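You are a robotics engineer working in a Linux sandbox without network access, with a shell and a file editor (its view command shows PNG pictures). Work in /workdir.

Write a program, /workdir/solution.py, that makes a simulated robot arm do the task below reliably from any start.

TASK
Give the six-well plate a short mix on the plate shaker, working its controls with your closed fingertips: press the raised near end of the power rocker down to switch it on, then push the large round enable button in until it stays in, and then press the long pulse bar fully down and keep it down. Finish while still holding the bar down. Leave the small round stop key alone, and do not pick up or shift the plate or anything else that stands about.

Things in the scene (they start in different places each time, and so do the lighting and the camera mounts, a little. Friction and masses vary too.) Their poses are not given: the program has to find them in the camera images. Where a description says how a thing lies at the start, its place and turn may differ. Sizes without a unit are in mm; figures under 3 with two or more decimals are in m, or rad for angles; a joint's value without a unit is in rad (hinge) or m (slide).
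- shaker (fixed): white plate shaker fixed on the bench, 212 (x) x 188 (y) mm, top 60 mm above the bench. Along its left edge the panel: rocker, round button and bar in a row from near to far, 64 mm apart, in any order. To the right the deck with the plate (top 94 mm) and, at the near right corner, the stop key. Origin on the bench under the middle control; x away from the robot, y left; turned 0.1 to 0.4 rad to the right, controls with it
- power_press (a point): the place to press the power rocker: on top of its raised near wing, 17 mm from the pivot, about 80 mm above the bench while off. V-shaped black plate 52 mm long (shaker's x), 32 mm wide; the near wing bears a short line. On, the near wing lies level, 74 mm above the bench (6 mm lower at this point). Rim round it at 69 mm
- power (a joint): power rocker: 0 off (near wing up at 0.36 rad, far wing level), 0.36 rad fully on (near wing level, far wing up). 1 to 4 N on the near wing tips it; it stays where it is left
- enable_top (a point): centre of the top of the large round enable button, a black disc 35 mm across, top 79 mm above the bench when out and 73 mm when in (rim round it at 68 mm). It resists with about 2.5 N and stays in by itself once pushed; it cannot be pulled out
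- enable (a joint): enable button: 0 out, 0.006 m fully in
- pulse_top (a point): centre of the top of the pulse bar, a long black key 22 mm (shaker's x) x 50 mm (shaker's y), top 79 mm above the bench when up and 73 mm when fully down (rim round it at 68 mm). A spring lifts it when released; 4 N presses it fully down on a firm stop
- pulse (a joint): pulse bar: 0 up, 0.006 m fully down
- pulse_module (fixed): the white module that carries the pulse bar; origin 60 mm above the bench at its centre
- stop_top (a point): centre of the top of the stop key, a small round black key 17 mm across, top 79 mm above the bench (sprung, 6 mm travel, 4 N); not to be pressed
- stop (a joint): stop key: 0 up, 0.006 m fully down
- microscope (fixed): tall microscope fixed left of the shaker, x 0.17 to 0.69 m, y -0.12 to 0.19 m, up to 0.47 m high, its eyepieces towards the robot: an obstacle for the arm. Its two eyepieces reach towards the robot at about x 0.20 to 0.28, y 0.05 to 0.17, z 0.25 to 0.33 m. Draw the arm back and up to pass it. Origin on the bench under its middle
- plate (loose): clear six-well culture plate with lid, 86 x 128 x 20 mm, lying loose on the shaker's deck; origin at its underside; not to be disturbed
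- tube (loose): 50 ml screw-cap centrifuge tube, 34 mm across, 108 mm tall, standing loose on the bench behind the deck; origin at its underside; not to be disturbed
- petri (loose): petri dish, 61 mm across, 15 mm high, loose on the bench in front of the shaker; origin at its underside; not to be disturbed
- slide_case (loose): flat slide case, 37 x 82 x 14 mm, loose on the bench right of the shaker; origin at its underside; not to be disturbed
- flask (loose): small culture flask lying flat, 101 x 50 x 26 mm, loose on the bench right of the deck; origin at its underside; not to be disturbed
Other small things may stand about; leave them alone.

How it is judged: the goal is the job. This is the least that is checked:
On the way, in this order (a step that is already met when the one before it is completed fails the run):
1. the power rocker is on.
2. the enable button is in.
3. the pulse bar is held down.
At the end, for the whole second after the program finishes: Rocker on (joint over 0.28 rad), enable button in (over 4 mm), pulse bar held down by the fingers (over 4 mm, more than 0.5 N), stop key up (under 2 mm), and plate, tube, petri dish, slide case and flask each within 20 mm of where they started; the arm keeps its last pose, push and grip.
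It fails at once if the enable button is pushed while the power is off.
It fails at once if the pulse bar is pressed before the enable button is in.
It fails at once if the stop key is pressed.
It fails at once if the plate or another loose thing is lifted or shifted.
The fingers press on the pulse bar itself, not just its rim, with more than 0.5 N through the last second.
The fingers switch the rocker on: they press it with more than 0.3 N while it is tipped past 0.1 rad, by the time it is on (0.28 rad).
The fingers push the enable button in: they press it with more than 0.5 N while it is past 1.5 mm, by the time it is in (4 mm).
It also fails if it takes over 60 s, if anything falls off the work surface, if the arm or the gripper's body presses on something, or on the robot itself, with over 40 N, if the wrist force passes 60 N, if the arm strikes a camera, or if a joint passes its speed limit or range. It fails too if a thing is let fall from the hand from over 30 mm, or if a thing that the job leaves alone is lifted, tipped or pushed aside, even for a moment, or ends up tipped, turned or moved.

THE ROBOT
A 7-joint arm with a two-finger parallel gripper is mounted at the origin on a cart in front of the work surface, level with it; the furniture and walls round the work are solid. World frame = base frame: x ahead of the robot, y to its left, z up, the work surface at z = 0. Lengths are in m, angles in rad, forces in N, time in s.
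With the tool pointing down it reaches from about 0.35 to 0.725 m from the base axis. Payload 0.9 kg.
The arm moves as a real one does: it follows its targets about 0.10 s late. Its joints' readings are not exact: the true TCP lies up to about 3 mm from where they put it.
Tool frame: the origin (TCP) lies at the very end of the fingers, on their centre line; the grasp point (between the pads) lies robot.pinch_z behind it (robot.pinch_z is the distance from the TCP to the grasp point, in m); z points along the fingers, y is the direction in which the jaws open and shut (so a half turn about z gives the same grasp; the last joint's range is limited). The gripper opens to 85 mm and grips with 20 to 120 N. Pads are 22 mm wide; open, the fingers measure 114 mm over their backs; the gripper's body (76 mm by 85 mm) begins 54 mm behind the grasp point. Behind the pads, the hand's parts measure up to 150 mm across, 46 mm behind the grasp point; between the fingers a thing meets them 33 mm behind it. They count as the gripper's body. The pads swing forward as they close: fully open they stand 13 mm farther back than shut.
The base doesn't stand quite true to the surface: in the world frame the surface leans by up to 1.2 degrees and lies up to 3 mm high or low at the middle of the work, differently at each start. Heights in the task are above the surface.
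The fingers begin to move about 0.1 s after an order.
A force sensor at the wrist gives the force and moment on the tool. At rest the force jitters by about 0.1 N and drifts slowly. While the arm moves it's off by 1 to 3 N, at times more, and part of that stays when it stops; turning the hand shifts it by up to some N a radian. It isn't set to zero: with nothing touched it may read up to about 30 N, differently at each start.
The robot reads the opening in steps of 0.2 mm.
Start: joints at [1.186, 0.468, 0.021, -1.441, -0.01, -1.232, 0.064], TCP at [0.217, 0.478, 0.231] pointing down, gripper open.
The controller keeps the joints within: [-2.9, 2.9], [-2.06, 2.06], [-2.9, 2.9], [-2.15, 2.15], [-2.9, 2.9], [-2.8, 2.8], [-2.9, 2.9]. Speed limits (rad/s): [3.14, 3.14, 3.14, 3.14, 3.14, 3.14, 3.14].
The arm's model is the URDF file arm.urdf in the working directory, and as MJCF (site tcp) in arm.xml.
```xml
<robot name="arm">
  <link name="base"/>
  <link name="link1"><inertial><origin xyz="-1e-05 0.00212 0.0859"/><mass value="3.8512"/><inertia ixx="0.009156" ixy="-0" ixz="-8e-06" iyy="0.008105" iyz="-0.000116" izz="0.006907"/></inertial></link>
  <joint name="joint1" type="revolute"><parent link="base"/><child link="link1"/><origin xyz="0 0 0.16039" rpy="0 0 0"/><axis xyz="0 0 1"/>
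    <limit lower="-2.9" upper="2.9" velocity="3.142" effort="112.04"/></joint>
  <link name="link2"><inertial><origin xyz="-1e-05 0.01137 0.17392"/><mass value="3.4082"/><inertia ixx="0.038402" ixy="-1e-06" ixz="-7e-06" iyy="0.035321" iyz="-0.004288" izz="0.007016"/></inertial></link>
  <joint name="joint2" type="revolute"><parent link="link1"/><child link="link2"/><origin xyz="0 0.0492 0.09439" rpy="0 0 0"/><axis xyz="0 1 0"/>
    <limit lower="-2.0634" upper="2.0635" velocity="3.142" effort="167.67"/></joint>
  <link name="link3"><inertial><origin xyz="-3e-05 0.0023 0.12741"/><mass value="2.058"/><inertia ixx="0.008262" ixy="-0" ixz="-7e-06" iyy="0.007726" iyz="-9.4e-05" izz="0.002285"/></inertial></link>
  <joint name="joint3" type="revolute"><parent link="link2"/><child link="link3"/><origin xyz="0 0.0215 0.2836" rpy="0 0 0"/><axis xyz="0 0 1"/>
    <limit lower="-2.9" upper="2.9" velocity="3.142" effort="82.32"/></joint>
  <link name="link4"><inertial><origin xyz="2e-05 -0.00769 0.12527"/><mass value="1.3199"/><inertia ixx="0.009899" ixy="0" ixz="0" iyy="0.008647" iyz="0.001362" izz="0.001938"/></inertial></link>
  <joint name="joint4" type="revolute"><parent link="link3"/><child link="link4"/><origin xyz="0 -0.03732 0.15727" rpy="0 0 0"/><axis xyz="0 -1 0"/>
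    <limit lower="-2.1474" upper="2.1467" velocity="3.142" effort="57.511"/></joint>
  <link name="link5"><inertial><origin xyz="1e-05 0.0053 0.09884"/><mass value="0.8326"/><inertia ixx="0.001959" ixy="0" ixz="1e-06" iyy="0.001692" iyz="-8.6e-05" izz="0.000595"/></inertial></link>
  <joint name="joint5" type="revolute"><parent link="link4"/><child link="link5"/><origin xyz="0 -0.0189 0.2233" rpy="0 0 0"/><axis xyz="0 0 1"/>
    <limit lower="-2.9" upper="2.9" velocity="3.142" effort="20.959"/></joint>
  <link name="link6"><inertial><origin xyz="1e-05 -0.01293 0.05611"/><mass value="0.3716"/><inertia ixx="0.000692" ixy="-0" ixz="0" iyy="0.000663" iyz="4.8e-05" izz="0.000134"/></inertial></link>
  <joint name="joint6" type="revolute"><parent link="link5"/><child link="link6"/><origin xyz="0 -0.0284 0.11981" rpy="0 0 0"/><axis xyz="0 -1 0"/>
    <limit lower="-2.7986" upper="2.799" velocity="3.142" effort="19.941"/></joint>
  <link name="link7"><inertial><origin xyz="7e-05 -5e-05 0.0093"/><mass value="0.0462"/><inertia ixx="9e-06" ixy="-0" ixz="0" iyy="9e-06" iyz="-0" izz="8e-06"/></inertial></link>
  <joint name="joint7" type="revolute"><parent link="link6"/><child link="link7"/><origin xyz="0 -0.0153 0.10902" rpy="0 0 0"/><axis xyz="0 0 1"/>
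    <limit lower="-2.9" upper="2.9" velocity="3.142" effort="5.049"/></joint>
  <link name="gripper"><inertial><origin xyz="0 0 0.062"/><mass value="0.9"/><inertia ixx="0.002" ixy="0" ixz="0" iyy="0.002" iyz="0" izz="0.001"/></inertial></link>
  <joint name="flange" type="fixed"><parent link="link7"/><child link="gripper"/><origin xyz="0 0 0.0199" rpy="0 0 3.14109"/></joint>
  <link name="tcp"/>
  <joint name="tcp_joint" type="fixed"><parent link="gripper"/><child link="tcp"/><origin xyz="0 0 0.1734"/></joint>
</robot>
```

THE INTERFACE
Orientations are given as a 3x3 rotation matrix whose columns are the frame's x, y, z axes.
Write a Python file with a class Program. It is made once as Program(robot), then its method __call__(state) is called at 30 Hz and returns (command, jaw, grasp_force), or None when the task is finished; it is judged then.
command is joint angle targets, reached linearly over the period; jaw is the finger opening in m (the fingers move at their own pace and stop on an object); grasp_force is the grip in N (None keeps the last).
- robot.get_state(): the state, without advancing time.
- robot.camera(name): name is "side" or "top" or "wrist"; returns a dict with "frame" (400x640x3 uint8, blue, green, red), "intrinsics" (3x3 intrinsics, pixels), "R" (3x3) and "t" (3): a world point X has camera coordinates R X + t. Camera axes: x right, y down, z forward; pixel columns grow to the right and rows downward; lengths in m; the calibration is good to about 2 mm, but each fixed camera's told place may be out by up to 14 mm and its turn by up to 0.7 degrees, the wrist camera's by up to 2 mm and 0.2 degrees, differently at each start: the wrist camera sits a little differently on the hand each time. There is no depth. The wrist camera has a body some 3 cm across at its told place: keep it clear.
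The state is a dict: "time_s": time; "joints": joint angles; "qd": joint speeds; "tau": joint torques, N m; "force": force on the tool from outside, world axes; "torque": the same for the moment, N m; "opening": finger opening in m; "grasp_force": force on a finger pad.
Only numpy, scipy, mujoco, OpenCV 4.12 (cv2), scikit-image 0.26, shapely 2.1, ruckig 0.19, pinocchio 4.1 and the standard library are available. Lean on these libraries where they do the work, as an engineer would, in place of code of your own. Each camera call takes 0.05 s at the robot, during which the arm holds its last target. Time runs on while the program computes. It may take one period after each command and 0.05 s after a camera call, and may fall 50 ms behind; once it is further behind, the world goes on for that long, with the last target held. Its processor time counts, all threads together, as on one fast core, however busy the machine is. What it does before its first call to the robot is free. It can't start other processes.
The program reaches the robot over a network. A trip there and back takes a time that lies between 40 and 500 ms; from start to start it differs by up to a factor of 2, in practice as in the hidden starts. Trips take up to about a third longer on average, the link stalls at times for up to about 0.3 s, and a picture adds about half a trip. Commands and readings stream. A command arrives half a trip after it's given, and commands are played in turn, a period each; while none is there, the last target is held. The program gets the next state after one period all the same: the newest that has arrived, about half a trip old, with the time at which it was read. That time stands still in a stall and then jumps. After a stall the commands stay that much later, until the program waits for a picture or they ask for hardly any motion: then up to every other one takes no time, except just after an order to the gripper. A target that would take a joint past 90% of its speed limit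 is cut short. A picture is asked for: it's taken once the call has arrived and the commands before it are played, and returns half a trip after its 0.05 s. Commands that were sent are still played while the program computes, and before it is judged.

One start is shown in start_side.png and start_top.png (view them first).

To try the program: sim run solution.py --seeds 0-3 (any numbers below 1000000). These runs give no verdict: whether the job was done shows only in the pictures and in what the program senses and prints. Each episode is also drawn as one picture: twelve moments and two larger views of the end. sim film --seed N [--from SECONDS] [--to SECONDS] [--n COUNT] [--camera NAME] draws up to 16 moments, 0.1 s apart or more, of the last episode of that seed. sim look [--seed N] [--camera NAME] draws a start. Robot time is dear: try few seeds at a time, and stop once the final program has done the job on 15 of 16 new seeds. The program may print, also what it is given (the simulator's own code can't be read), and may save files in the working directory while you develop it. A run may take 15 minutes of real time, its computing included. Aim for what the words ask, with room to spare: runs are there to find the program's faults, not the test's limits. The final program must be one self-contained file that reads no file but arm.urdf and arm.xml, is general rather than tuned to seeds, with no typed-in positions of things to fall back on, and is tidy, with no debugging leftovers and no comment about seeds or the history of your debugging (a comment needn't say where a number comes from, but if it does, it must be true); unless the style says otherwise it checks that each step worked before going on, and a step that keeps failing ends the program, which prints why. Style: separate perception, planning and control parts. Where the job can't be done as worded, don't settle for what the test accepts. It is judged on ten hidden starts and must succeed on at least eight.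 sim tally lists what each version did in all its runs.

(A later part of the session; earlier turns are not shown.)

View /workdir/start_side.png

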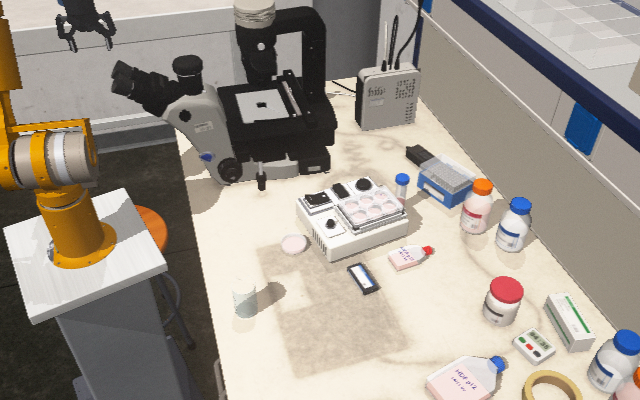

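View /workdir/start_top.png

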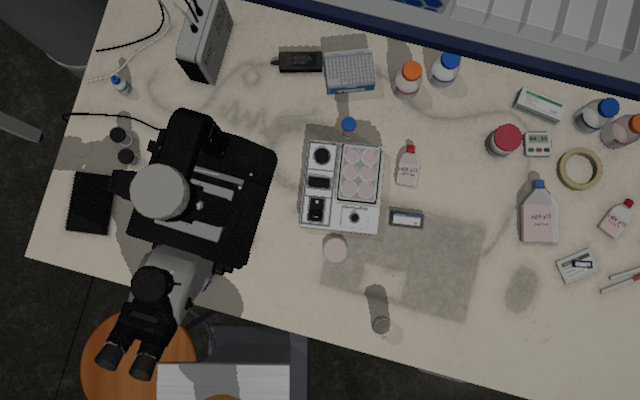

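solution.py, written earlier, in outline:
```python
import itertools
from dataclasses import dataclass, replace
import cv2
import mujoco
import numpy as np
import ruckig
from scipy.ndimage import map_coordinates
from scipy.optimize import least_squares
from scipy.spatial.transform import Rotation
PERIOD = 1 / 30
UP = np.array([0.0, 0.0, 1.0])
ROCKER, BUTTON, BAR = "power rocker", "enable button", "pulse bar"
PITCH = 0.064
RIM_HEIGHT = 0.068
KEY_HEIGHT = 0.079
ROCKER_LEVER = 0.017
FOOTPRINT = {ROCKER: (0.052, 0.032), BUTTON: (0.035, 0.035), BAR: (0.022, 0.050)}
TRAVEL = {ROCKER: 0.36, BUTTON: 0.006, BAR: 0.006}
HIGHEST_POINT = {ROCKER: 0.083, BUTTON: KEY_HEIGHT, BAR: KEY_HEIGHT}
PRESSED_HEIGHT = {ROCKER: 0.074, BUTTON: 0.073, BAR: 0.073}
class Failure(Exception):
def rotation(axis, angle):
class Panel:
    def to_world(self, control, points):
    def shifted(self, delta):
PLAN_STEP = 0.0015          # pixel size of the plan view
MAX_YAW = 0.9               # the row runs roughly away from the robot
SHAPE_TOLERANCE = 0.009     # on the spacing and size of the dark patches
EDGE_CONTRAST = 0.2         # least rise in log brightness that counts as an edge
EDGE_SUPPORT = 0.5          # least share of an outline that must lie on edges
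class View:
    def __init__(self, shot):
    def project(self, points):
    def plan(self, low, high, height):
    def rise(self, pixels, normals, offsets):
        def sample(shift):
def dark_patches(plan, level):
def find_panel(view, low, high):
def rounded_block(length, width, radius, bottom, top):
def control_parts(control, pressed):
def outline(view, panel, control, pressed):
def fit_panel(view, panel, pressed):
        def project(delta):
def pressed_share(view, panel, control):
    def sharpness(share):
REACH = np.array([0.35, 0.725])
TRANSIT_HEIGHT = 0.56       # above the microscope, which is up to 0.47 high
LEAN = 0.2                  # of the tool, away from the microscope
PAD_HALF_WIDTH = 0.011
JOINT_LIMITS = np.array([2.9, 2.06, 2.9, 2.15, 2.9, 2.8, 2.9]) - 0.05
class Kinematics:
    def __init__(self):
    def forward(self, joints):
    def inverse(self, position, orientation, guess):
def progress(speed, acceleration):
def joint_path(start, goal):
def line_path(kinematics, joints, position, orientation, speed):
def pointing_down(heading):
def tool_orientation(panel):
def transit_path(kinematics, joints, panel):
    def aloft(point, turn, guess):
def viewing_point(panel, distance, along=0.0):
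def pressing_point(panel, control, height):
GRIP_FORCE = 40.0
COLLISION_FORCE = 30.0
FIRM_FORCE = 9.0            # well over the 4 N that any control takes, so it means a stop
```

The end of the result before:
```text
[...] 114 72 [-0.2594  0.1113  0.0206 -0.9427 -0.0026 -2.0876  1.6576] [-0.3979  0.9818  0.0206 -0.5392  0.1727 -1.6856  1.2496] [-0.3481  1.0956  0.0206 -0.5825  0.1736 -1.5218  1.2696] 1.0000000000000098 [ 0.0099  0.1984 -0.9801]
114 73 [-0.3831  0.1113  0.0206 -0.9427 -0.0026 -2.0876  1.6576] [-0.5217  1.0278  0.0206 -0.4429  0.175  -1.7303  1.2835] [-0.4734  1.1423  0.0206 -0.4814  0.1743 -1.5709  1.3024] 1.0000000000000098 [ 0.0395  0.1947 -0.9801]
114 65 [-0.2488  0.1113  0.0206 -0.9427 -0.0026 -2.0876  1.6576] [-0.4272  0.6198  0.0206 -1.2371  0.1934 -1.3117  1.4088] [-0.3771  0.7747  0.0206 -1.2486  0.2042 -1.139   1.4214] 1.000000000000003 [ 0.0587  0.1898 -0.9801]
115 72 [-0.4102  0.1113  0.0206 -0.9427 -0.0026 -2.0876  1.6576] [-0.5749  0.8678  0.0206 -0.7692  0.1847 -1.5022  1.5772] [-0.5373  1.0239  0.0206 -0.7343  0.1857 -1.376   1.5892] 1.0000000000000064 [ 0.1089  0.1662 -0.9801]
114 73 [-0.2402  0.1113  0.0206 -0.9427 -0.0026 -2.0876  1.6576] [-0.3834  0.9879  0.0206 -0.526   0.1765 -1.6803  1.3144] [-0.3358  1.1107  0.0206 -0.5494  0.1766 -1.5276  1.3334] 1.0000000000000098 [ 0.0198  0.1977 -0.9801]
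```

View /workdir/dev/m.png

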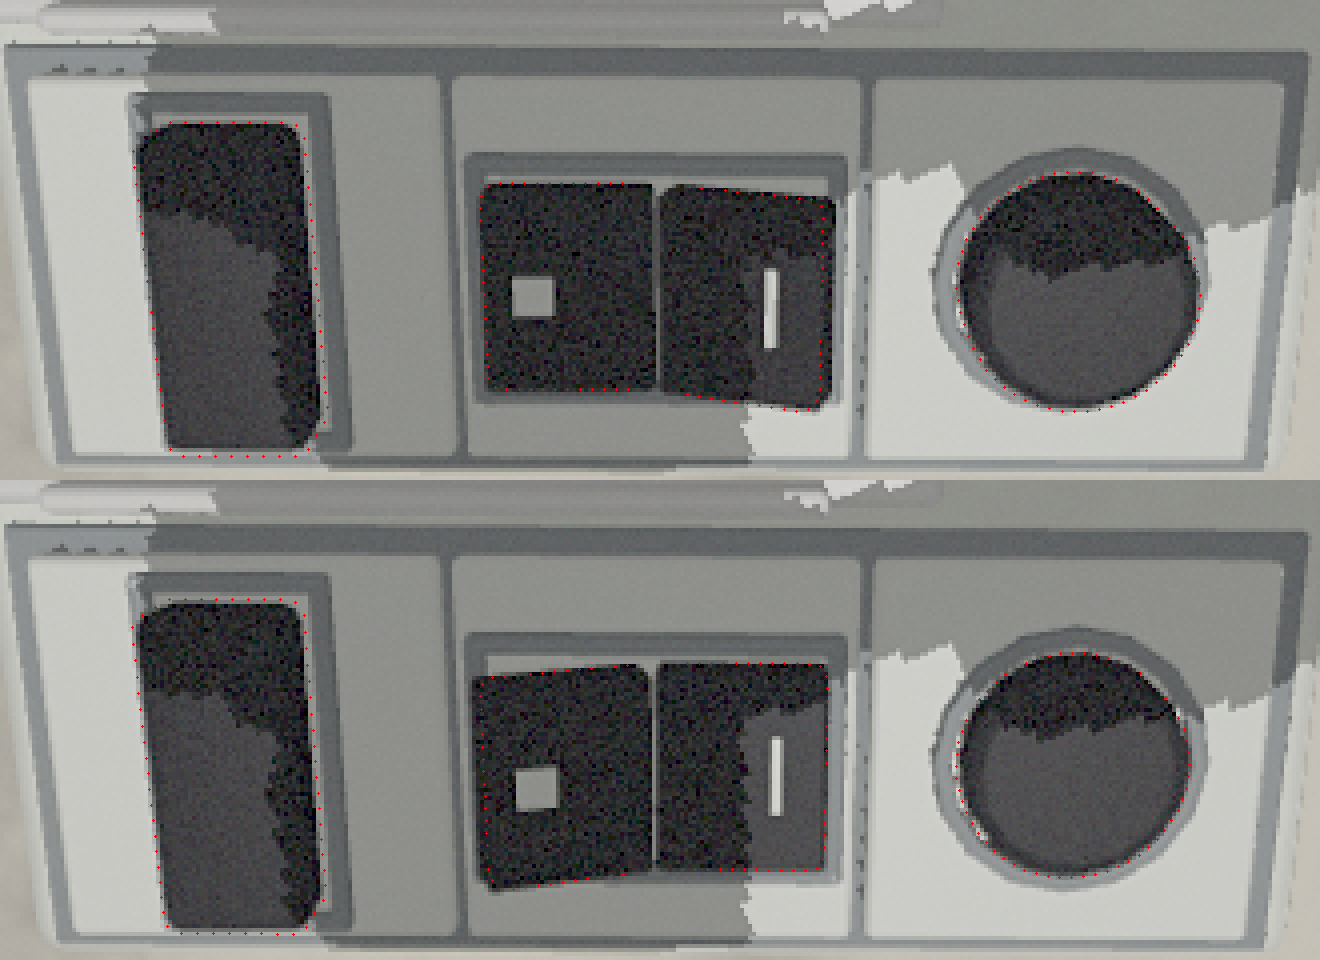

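```bash
cd /workdir; mkdir -p dev/rec; cat > dev/rec_tail.py <<'E'

import pickle as _pk
_P=Program
class _Rob:
    def __init__(s,r,o): s.r=r; s.o=o
    def camera(s,n):
        sh=s.r.camera(n); s.o.shots.append((n,sh,s.o.panel,dict(s.o.pressed),s.o.arm.state['time_s'])); return sh
class Program(_P):
    def __init__(s,robot):
        s.shots=[]; s.log=[]; super().__init__(_Rob(robot,s)); s._r=robot
    def __call__(s,st):
        out=super().__call__(st)
        s.log.append((st,s.arm.target.copy(),s.arm.tare.copy()))
        if out is None:
            f=lambda p: p and (p.origin,p.yaw,p.order)
            name='dev/rec/%05d.pkl'%int(abs(s.log[0][0]['force']).sum()*1e3)
            _pk.dump(([(a,b,f(c),d,e) for a,b,c,d,e in s.shots],s.log,f(s.panel)),open(name,'wb')); print(name,f(s.panel))
        return out
E
cat solution.py dev/rec_tail.py > dev/recd.py; sim run dev/recd.py --seeds 34,41,28,47
```

```text
seed 34: ran (29.91 s)
  peaks (forces smoothed over 0.04 s; joint_speed as a share of its limit): {'wrist_N': 16.77, 'joint_speed': 0.32}
  printed:
    power rocker: firm stop +1.3 mm from the expected height, at 15 N
    power rocker: seen at 90% of its travel
    enable button: firm stop +0.4 mm from the expected height, at 16 N
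    enable button: seen at 110% of its travel
    pulse bar: firm stop -0.9 mm from the expected height, at 13 N
    Done: power on, enable button in, holding the pulse bar down.
    dev/rec/46158.pkl (array([ 0.55897437, -0.16586991, -0.00574603]), np.float64(-0.12984004490616627), ('enable button', 'power rocker', 'pulse bar'))
seed 41: ran (29.73 s)
  peaks (forces smoothed over 0.04 s; joint_speed as a share of its limit): {'wrist_N': 17.03, 'joint_speed': 0.32}
  printed:
    power rocker: firm stop +2.0 mm from the expected height, at 13 N
    power rocker: seen at 70% of its travel
    enable button: firm stop -0.6 mm from the expected height, at 16 N
    enable button: seen at 120% of its travel
    pulse bar: firm stop +0.2 mm from the expected height, at 15 N
    Done: power on, enable button in, holding the pulse bar down.
    dev/rec/20113.pkl (array([ 0.60666362, -0.17999097, -0.00254262]), np.float64(-0.1497436210673275), ('enable button', 'pulse bar', 'power rocker'))
seed 28: ran (36.98 s)
  peaks (forces smoothed over 0.04 s; joint_speed as a share of its limit): {'wrist_N': 15.15, 'joint_speed': 0.32}
  printed:
    power rocker: firm stop +3.7 mm from the expected height, at 12 N
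    power rocker: seen at 60% of its travel
    power rocker: firm stop +0.0 mm from the expected height, at 12 N
    power rocker: seen at 70% of its travel
    enable button: firm stop -0.3 mm from the expected height, at 13 N
    enable button: seen at 120% of its travel
    pulse bar: firm stop -0.6 mm from the expected height, at 14 N
    Done: power on, enable button in, holding the pulse bar down.
    dev/rec/40262.pkl (array([ 0.61536963, -0.21720437, -0.00171142]), np.float64(-0.42332881827133945), ('pulse bar', 'enable button', 'power rocker'))
seed 47: ran (30.34 s)
  peaks (forces smoothed over 0.04 s; joint_speed as a share of its limit): {'wrist_N': 16.57, 'joint_speed': 0.32}
  printed:
    power rocker: firm stop +2.8 mm from the expected height, at 15 N
    power rocker: seen at 80% of its travel
    enable button: firm stop -0.1 mm from the expected height, at 13 N
    enable button: seen at 120% of its travel
    pulse bar: firm stop -0.1 mm from the expected height, at 15 N
    Done: power on, enable button in, holding the pulse bar down.
    dev/rec/16517.pkl (array([ 0.57271104, -0.29382542, -0.00635441]), np.float64(-0.5609578013415523), ('power rocker', 'pulse bar', 'enable button'))
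seed 28 drawn, picture: /workdir/pics/film_6_28.png
seed 34 drawn, picture: /workdir/pics/film_6_34.png
seed 41 drawn, picture: /workdir/pics/film_6_41.png
seed 47 drawn, picture: /workdir/pics/film_6_47.png
4 run
```

```bash
cd /workdir; cat > dev/t5.py <<'E'
import sys,time,glob; sys.path.insert(0,'.')
from solution import *
import pickle
np.set_printoptions(precision=4,suppress=True)
rows=[]
for f in sys.argv[1:]:
    shots,log,P=pickle.load(open(f,'rb')); P=Panel(*P)
    w=[s for s in shots if s[0]=='wrist']; ims=[]
    for s,pr in ((w[1],(0,0,0)),(w[-1],(1,1,0))):
        v=View(s[1]); pr=dict(zip(FOOTPRINT,pr)); p=fit_panel(v,P,pr)
        im=cv2.resize((255*(s[1]['frame']/255.)**.55).astype(np.uint8),None,fx=3,fy=3,interpolation=cv2.INTER_NEAREST)
        for c in pr:
            for u in v.project(p.to_world(c,outline(v,p,c,pr[c])[0])): cv2.circle(im,tuple(((u+.5)*3).astype(int)),1,(0,0,255),-1)
        ims.append(im[420:780,360:1350])
    rows.append(np.hstack(ims))
cv2.imwrite('dev/m.png',np.vstack(rows))
E
python dev/t5.py dev/rec/{46158,20113,40262,16517}.pkl
```

View /workdir/dev/m.png

View /workdir/pics/film_6_34.png

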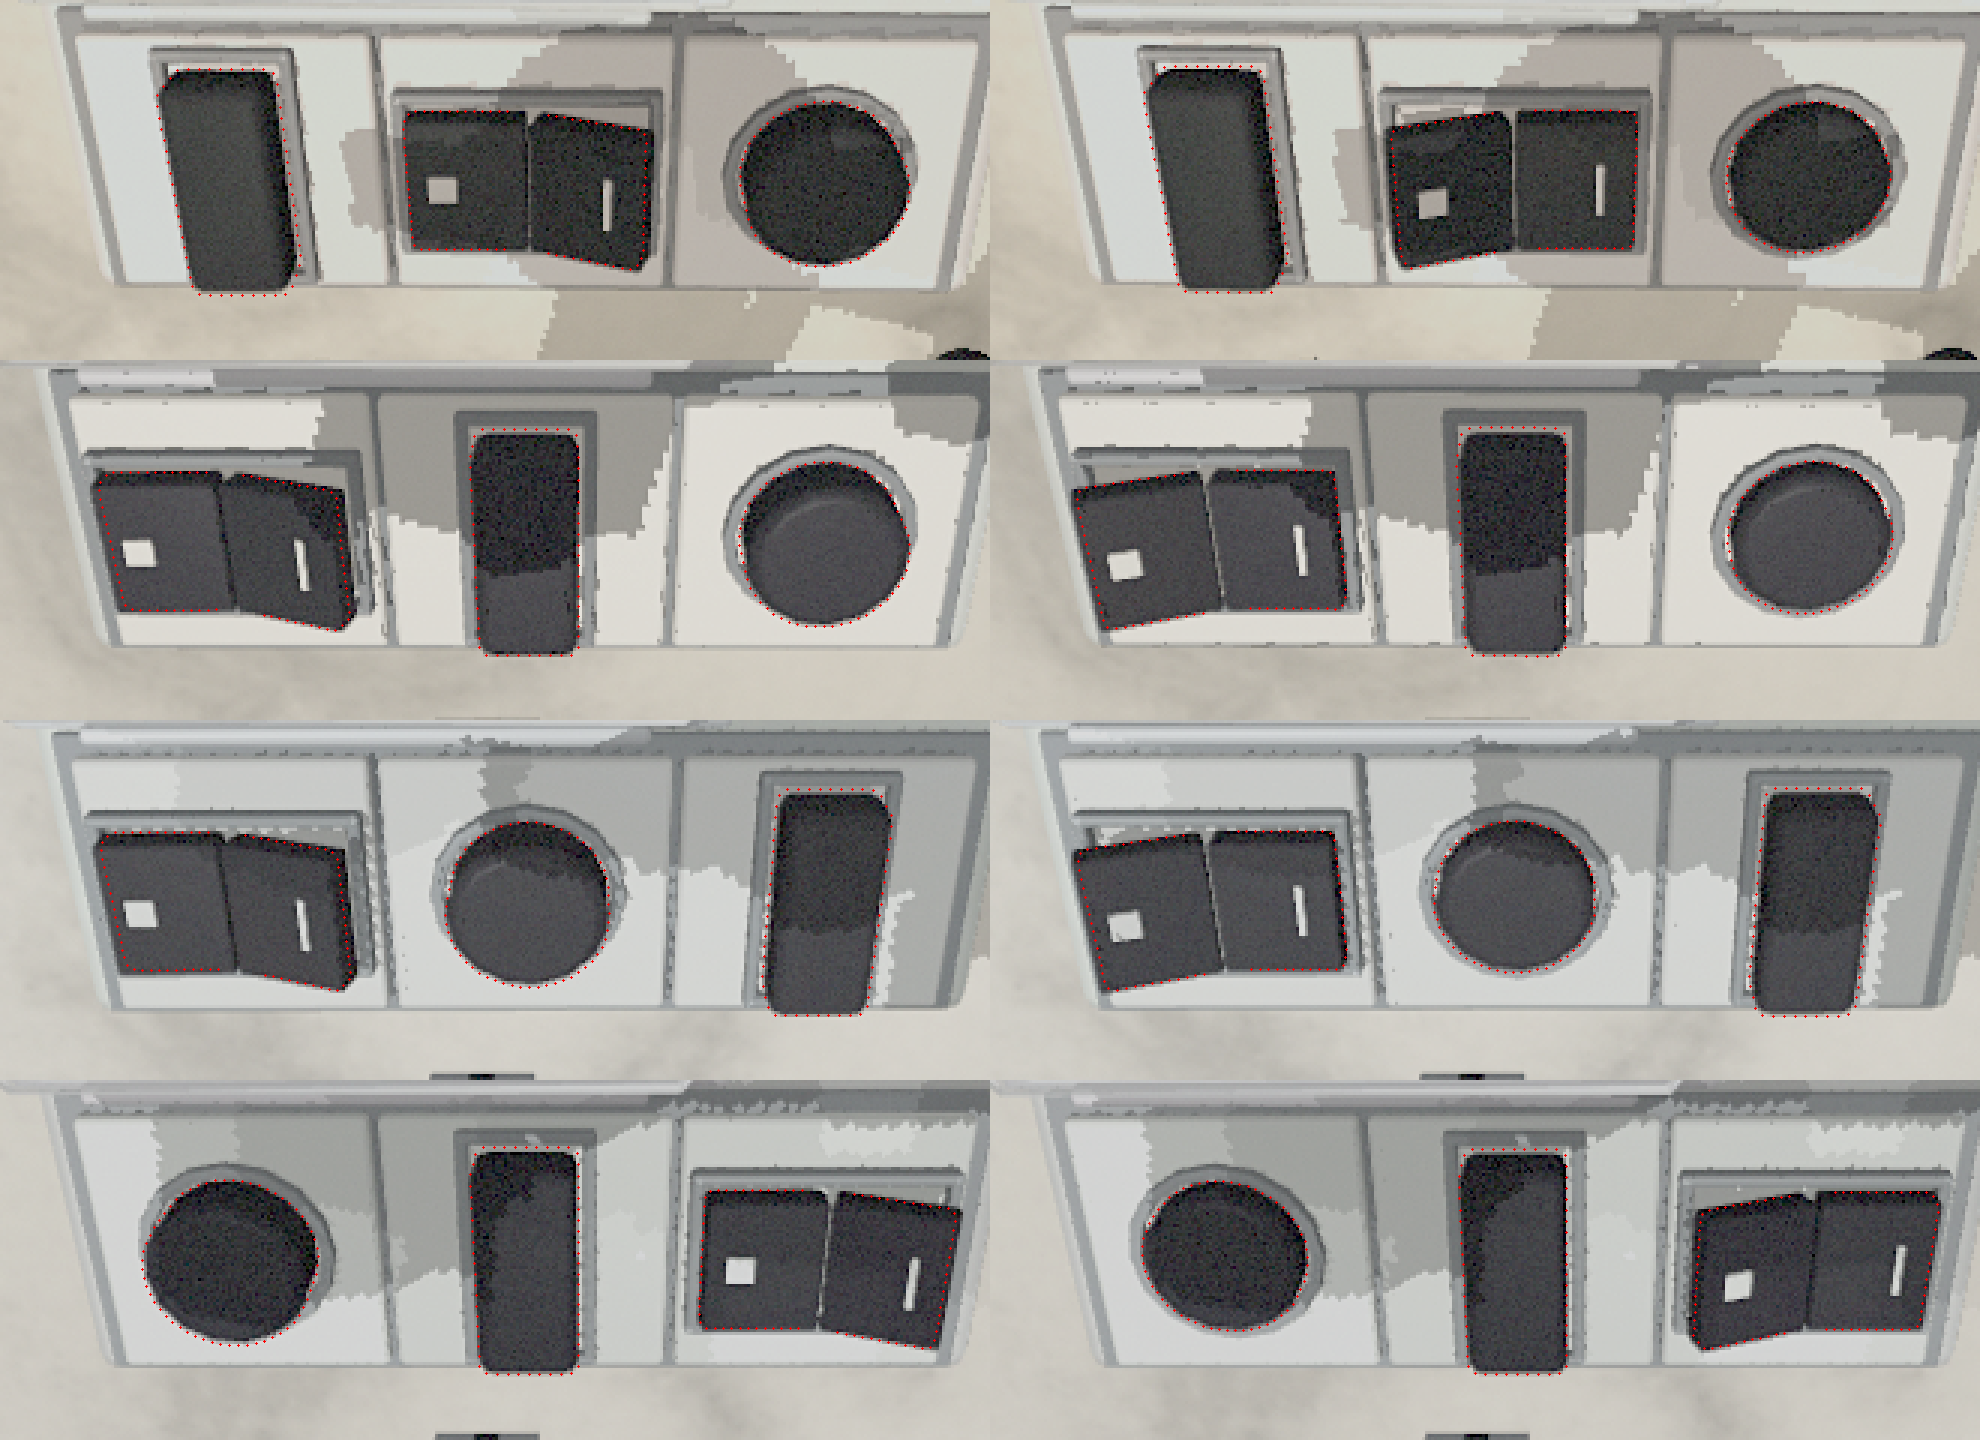

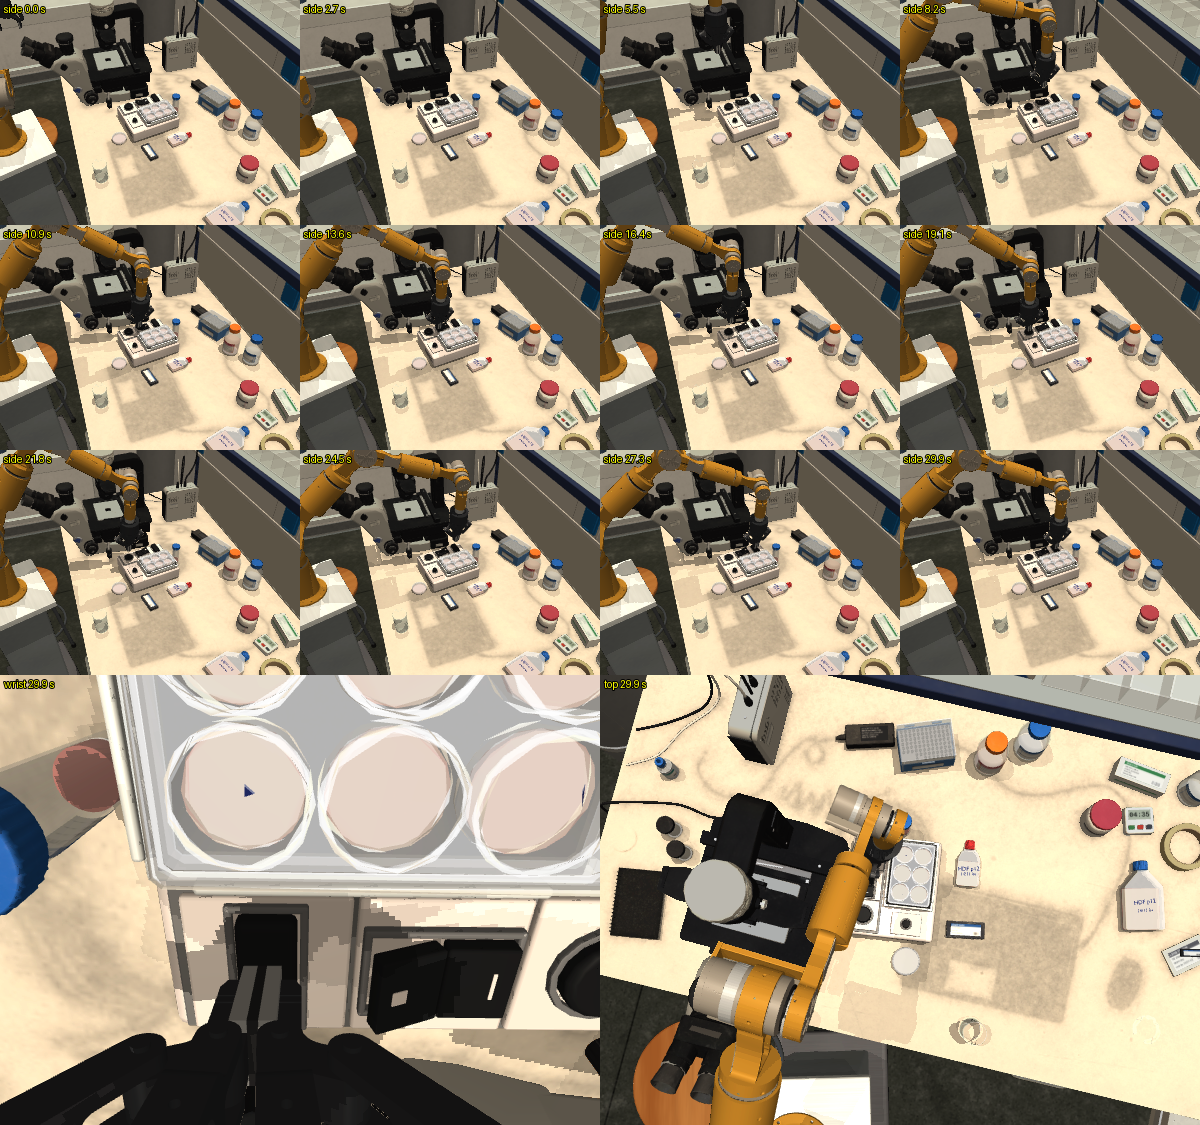

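```bash
cd /workdir; cat > dev/t6.py <<'E'
import sys,glob; sys.path.insert(0,'.')
import solution as S
from solution import *
import pickle
np.set_printoptions(precision=2,suppress=True)
data=[]
for f in glob.glob('dev/rec/*.pkl'):
    shots,log,P=pickle.load(open(f,'rb')); P=Panel(*P)
    w=[s for s in shots if s[0]=='wrist']
    for s,pr in ((w[0],(0,0,0)),(w[1],(0,0,0)),(w[2],(1,0,0)),(w[-1],(1,1,0))):
        data.append([View(s[1]),P,dict(zip(FOOTPRINT,pr))])
names='bar_l bar_w bar_bot bar_top bar_r btn_d btn_bot btn_top wing_l wing_w wing_t pivot_d'.split()
x=np.array([22,50,69,78,2.5,35,68,79,26,32,4,2.])
def parts(control,pressed,x):
    x=x/1e3; m=pressed*TRAVEL[control]
    if control==BAR: return [rounded_block(x[0],x[1],x[4],x[2],x[3]-m)]
    if control==BUTTON: return [rounded_block(x[5],x[5],x[5]/2,x[6],x[7]-m)]
    wing=rounded_block(x[8],x[9],.002,x[11]-x[10],x[11])
    return [(.074-x[11])*UP+(wing+[side*x[8]/2,0,0])@rotation('y',t).T for side,t in((-1,.36-m),(1,-m))]
def cost(x):
    S.control_parts=lambda c,p:parts(c,p,x); r=[]
    for v,P,pr in data:
        for c in pr:
            pts,n=outline(v,P,c,pr[c]); off=np.arange(-2.5,2.6,.125)
            e=off[v.rise(v.project(P.to_world(c,pts)),n,off).argmax(1)]
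            e=e-n@np.linalg.lstsq(n,e,rcond=None)[0]*.5
            r.append(np.minimum(abs(e),1.5).mean())
    return np.mean(r)
for it in range(4):
    S.control_parts=lambda c,p:parts(c,p,x)
    for d in data: d[1]=fit_panel(d[0],d[1],d[2])
    best=cost(x)
    for i in (2,3,4,6,7,8,10,11)+((0,1,5,9) if it>1 else ()):
        for sg in (.5,-.5):
            while True:
                y=x.copy();y[i]+=sg;c=cost(y)
                if c<best-.001: x,best=y,c
                else: break
    print(best,dict(zip(names,x.tolist())))
print([round(d[1].origin[2]*1e3,1) for d in data])
E
python dev/t6.py
```

```text
0.3799441095441855 {'bar_l': 22.0, 'bar_w': 50.0, 'bar_bot': 70.5, 'bar_top': 77.5, 'bar_r': 3.5, 'btn_d': 35.0, 'btn_bot': 69.5, 'btn_top': 78.0, 'wing_l': 27.0, 'wing_w': 32.0, 'wing_t': 4.5, 'pivot_d': 2.0}
0.36629396173057266 {'bar_l': 22.0, 'bar_w': 50.0, 'bar_bot': 70.5, 'bar_top': 77.5, 'bar_r': 4.0, 'btn_d': 35.0, 'btn_bot': 69.0, 'btn_top': 77.5, 'wing_l': 27.0, 'wing_w': 32.0, 'wing_t': 4.5, 'pivot_d': 2.0}
0.3588896649236921 {'bar_l': 22.0, 'bar_w': 50.0, 'bar_bot': 70.5, 'bar_top': 77.5, 'bar_r': 4.0, 'btn_d': 35.0, 'btn_bot': 68.5, 'btn_top': 77.0, 'wing_l': 27.0, 'wing_w': 32.0, 'wing_t': 4.5, 'pivot_d': 2.0}
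0.3499763333645271 {'bar_l': 22.0, 'bar_w': 50.0, 'bar_bot': 70.5, 'bar_top': 77.5, 'bar_r': 4.0, 'btn_d': 35.0, 'btn_bot': 68.0, 'btn_top': 77.0, 'wing_l': 27.0, 'wing_w': 32.0, 'wing_t': 4.5, 'pivot_d': 2.5}
[np.float64(-4.8), np.float64(-4.7), np.float64(-5.1), np.float64(-4.8), np.float64(-1.2), np.float64(-1.2), np.float64(0.2), np.float64(0.2), np.float64(-0.6), np.float64(-0.6), np.float64(0.7), np.float64(0.8), np.float64(-6.3), np.float64(-5.8), np.float64(-7.2), np.float64(-7.0)]
```

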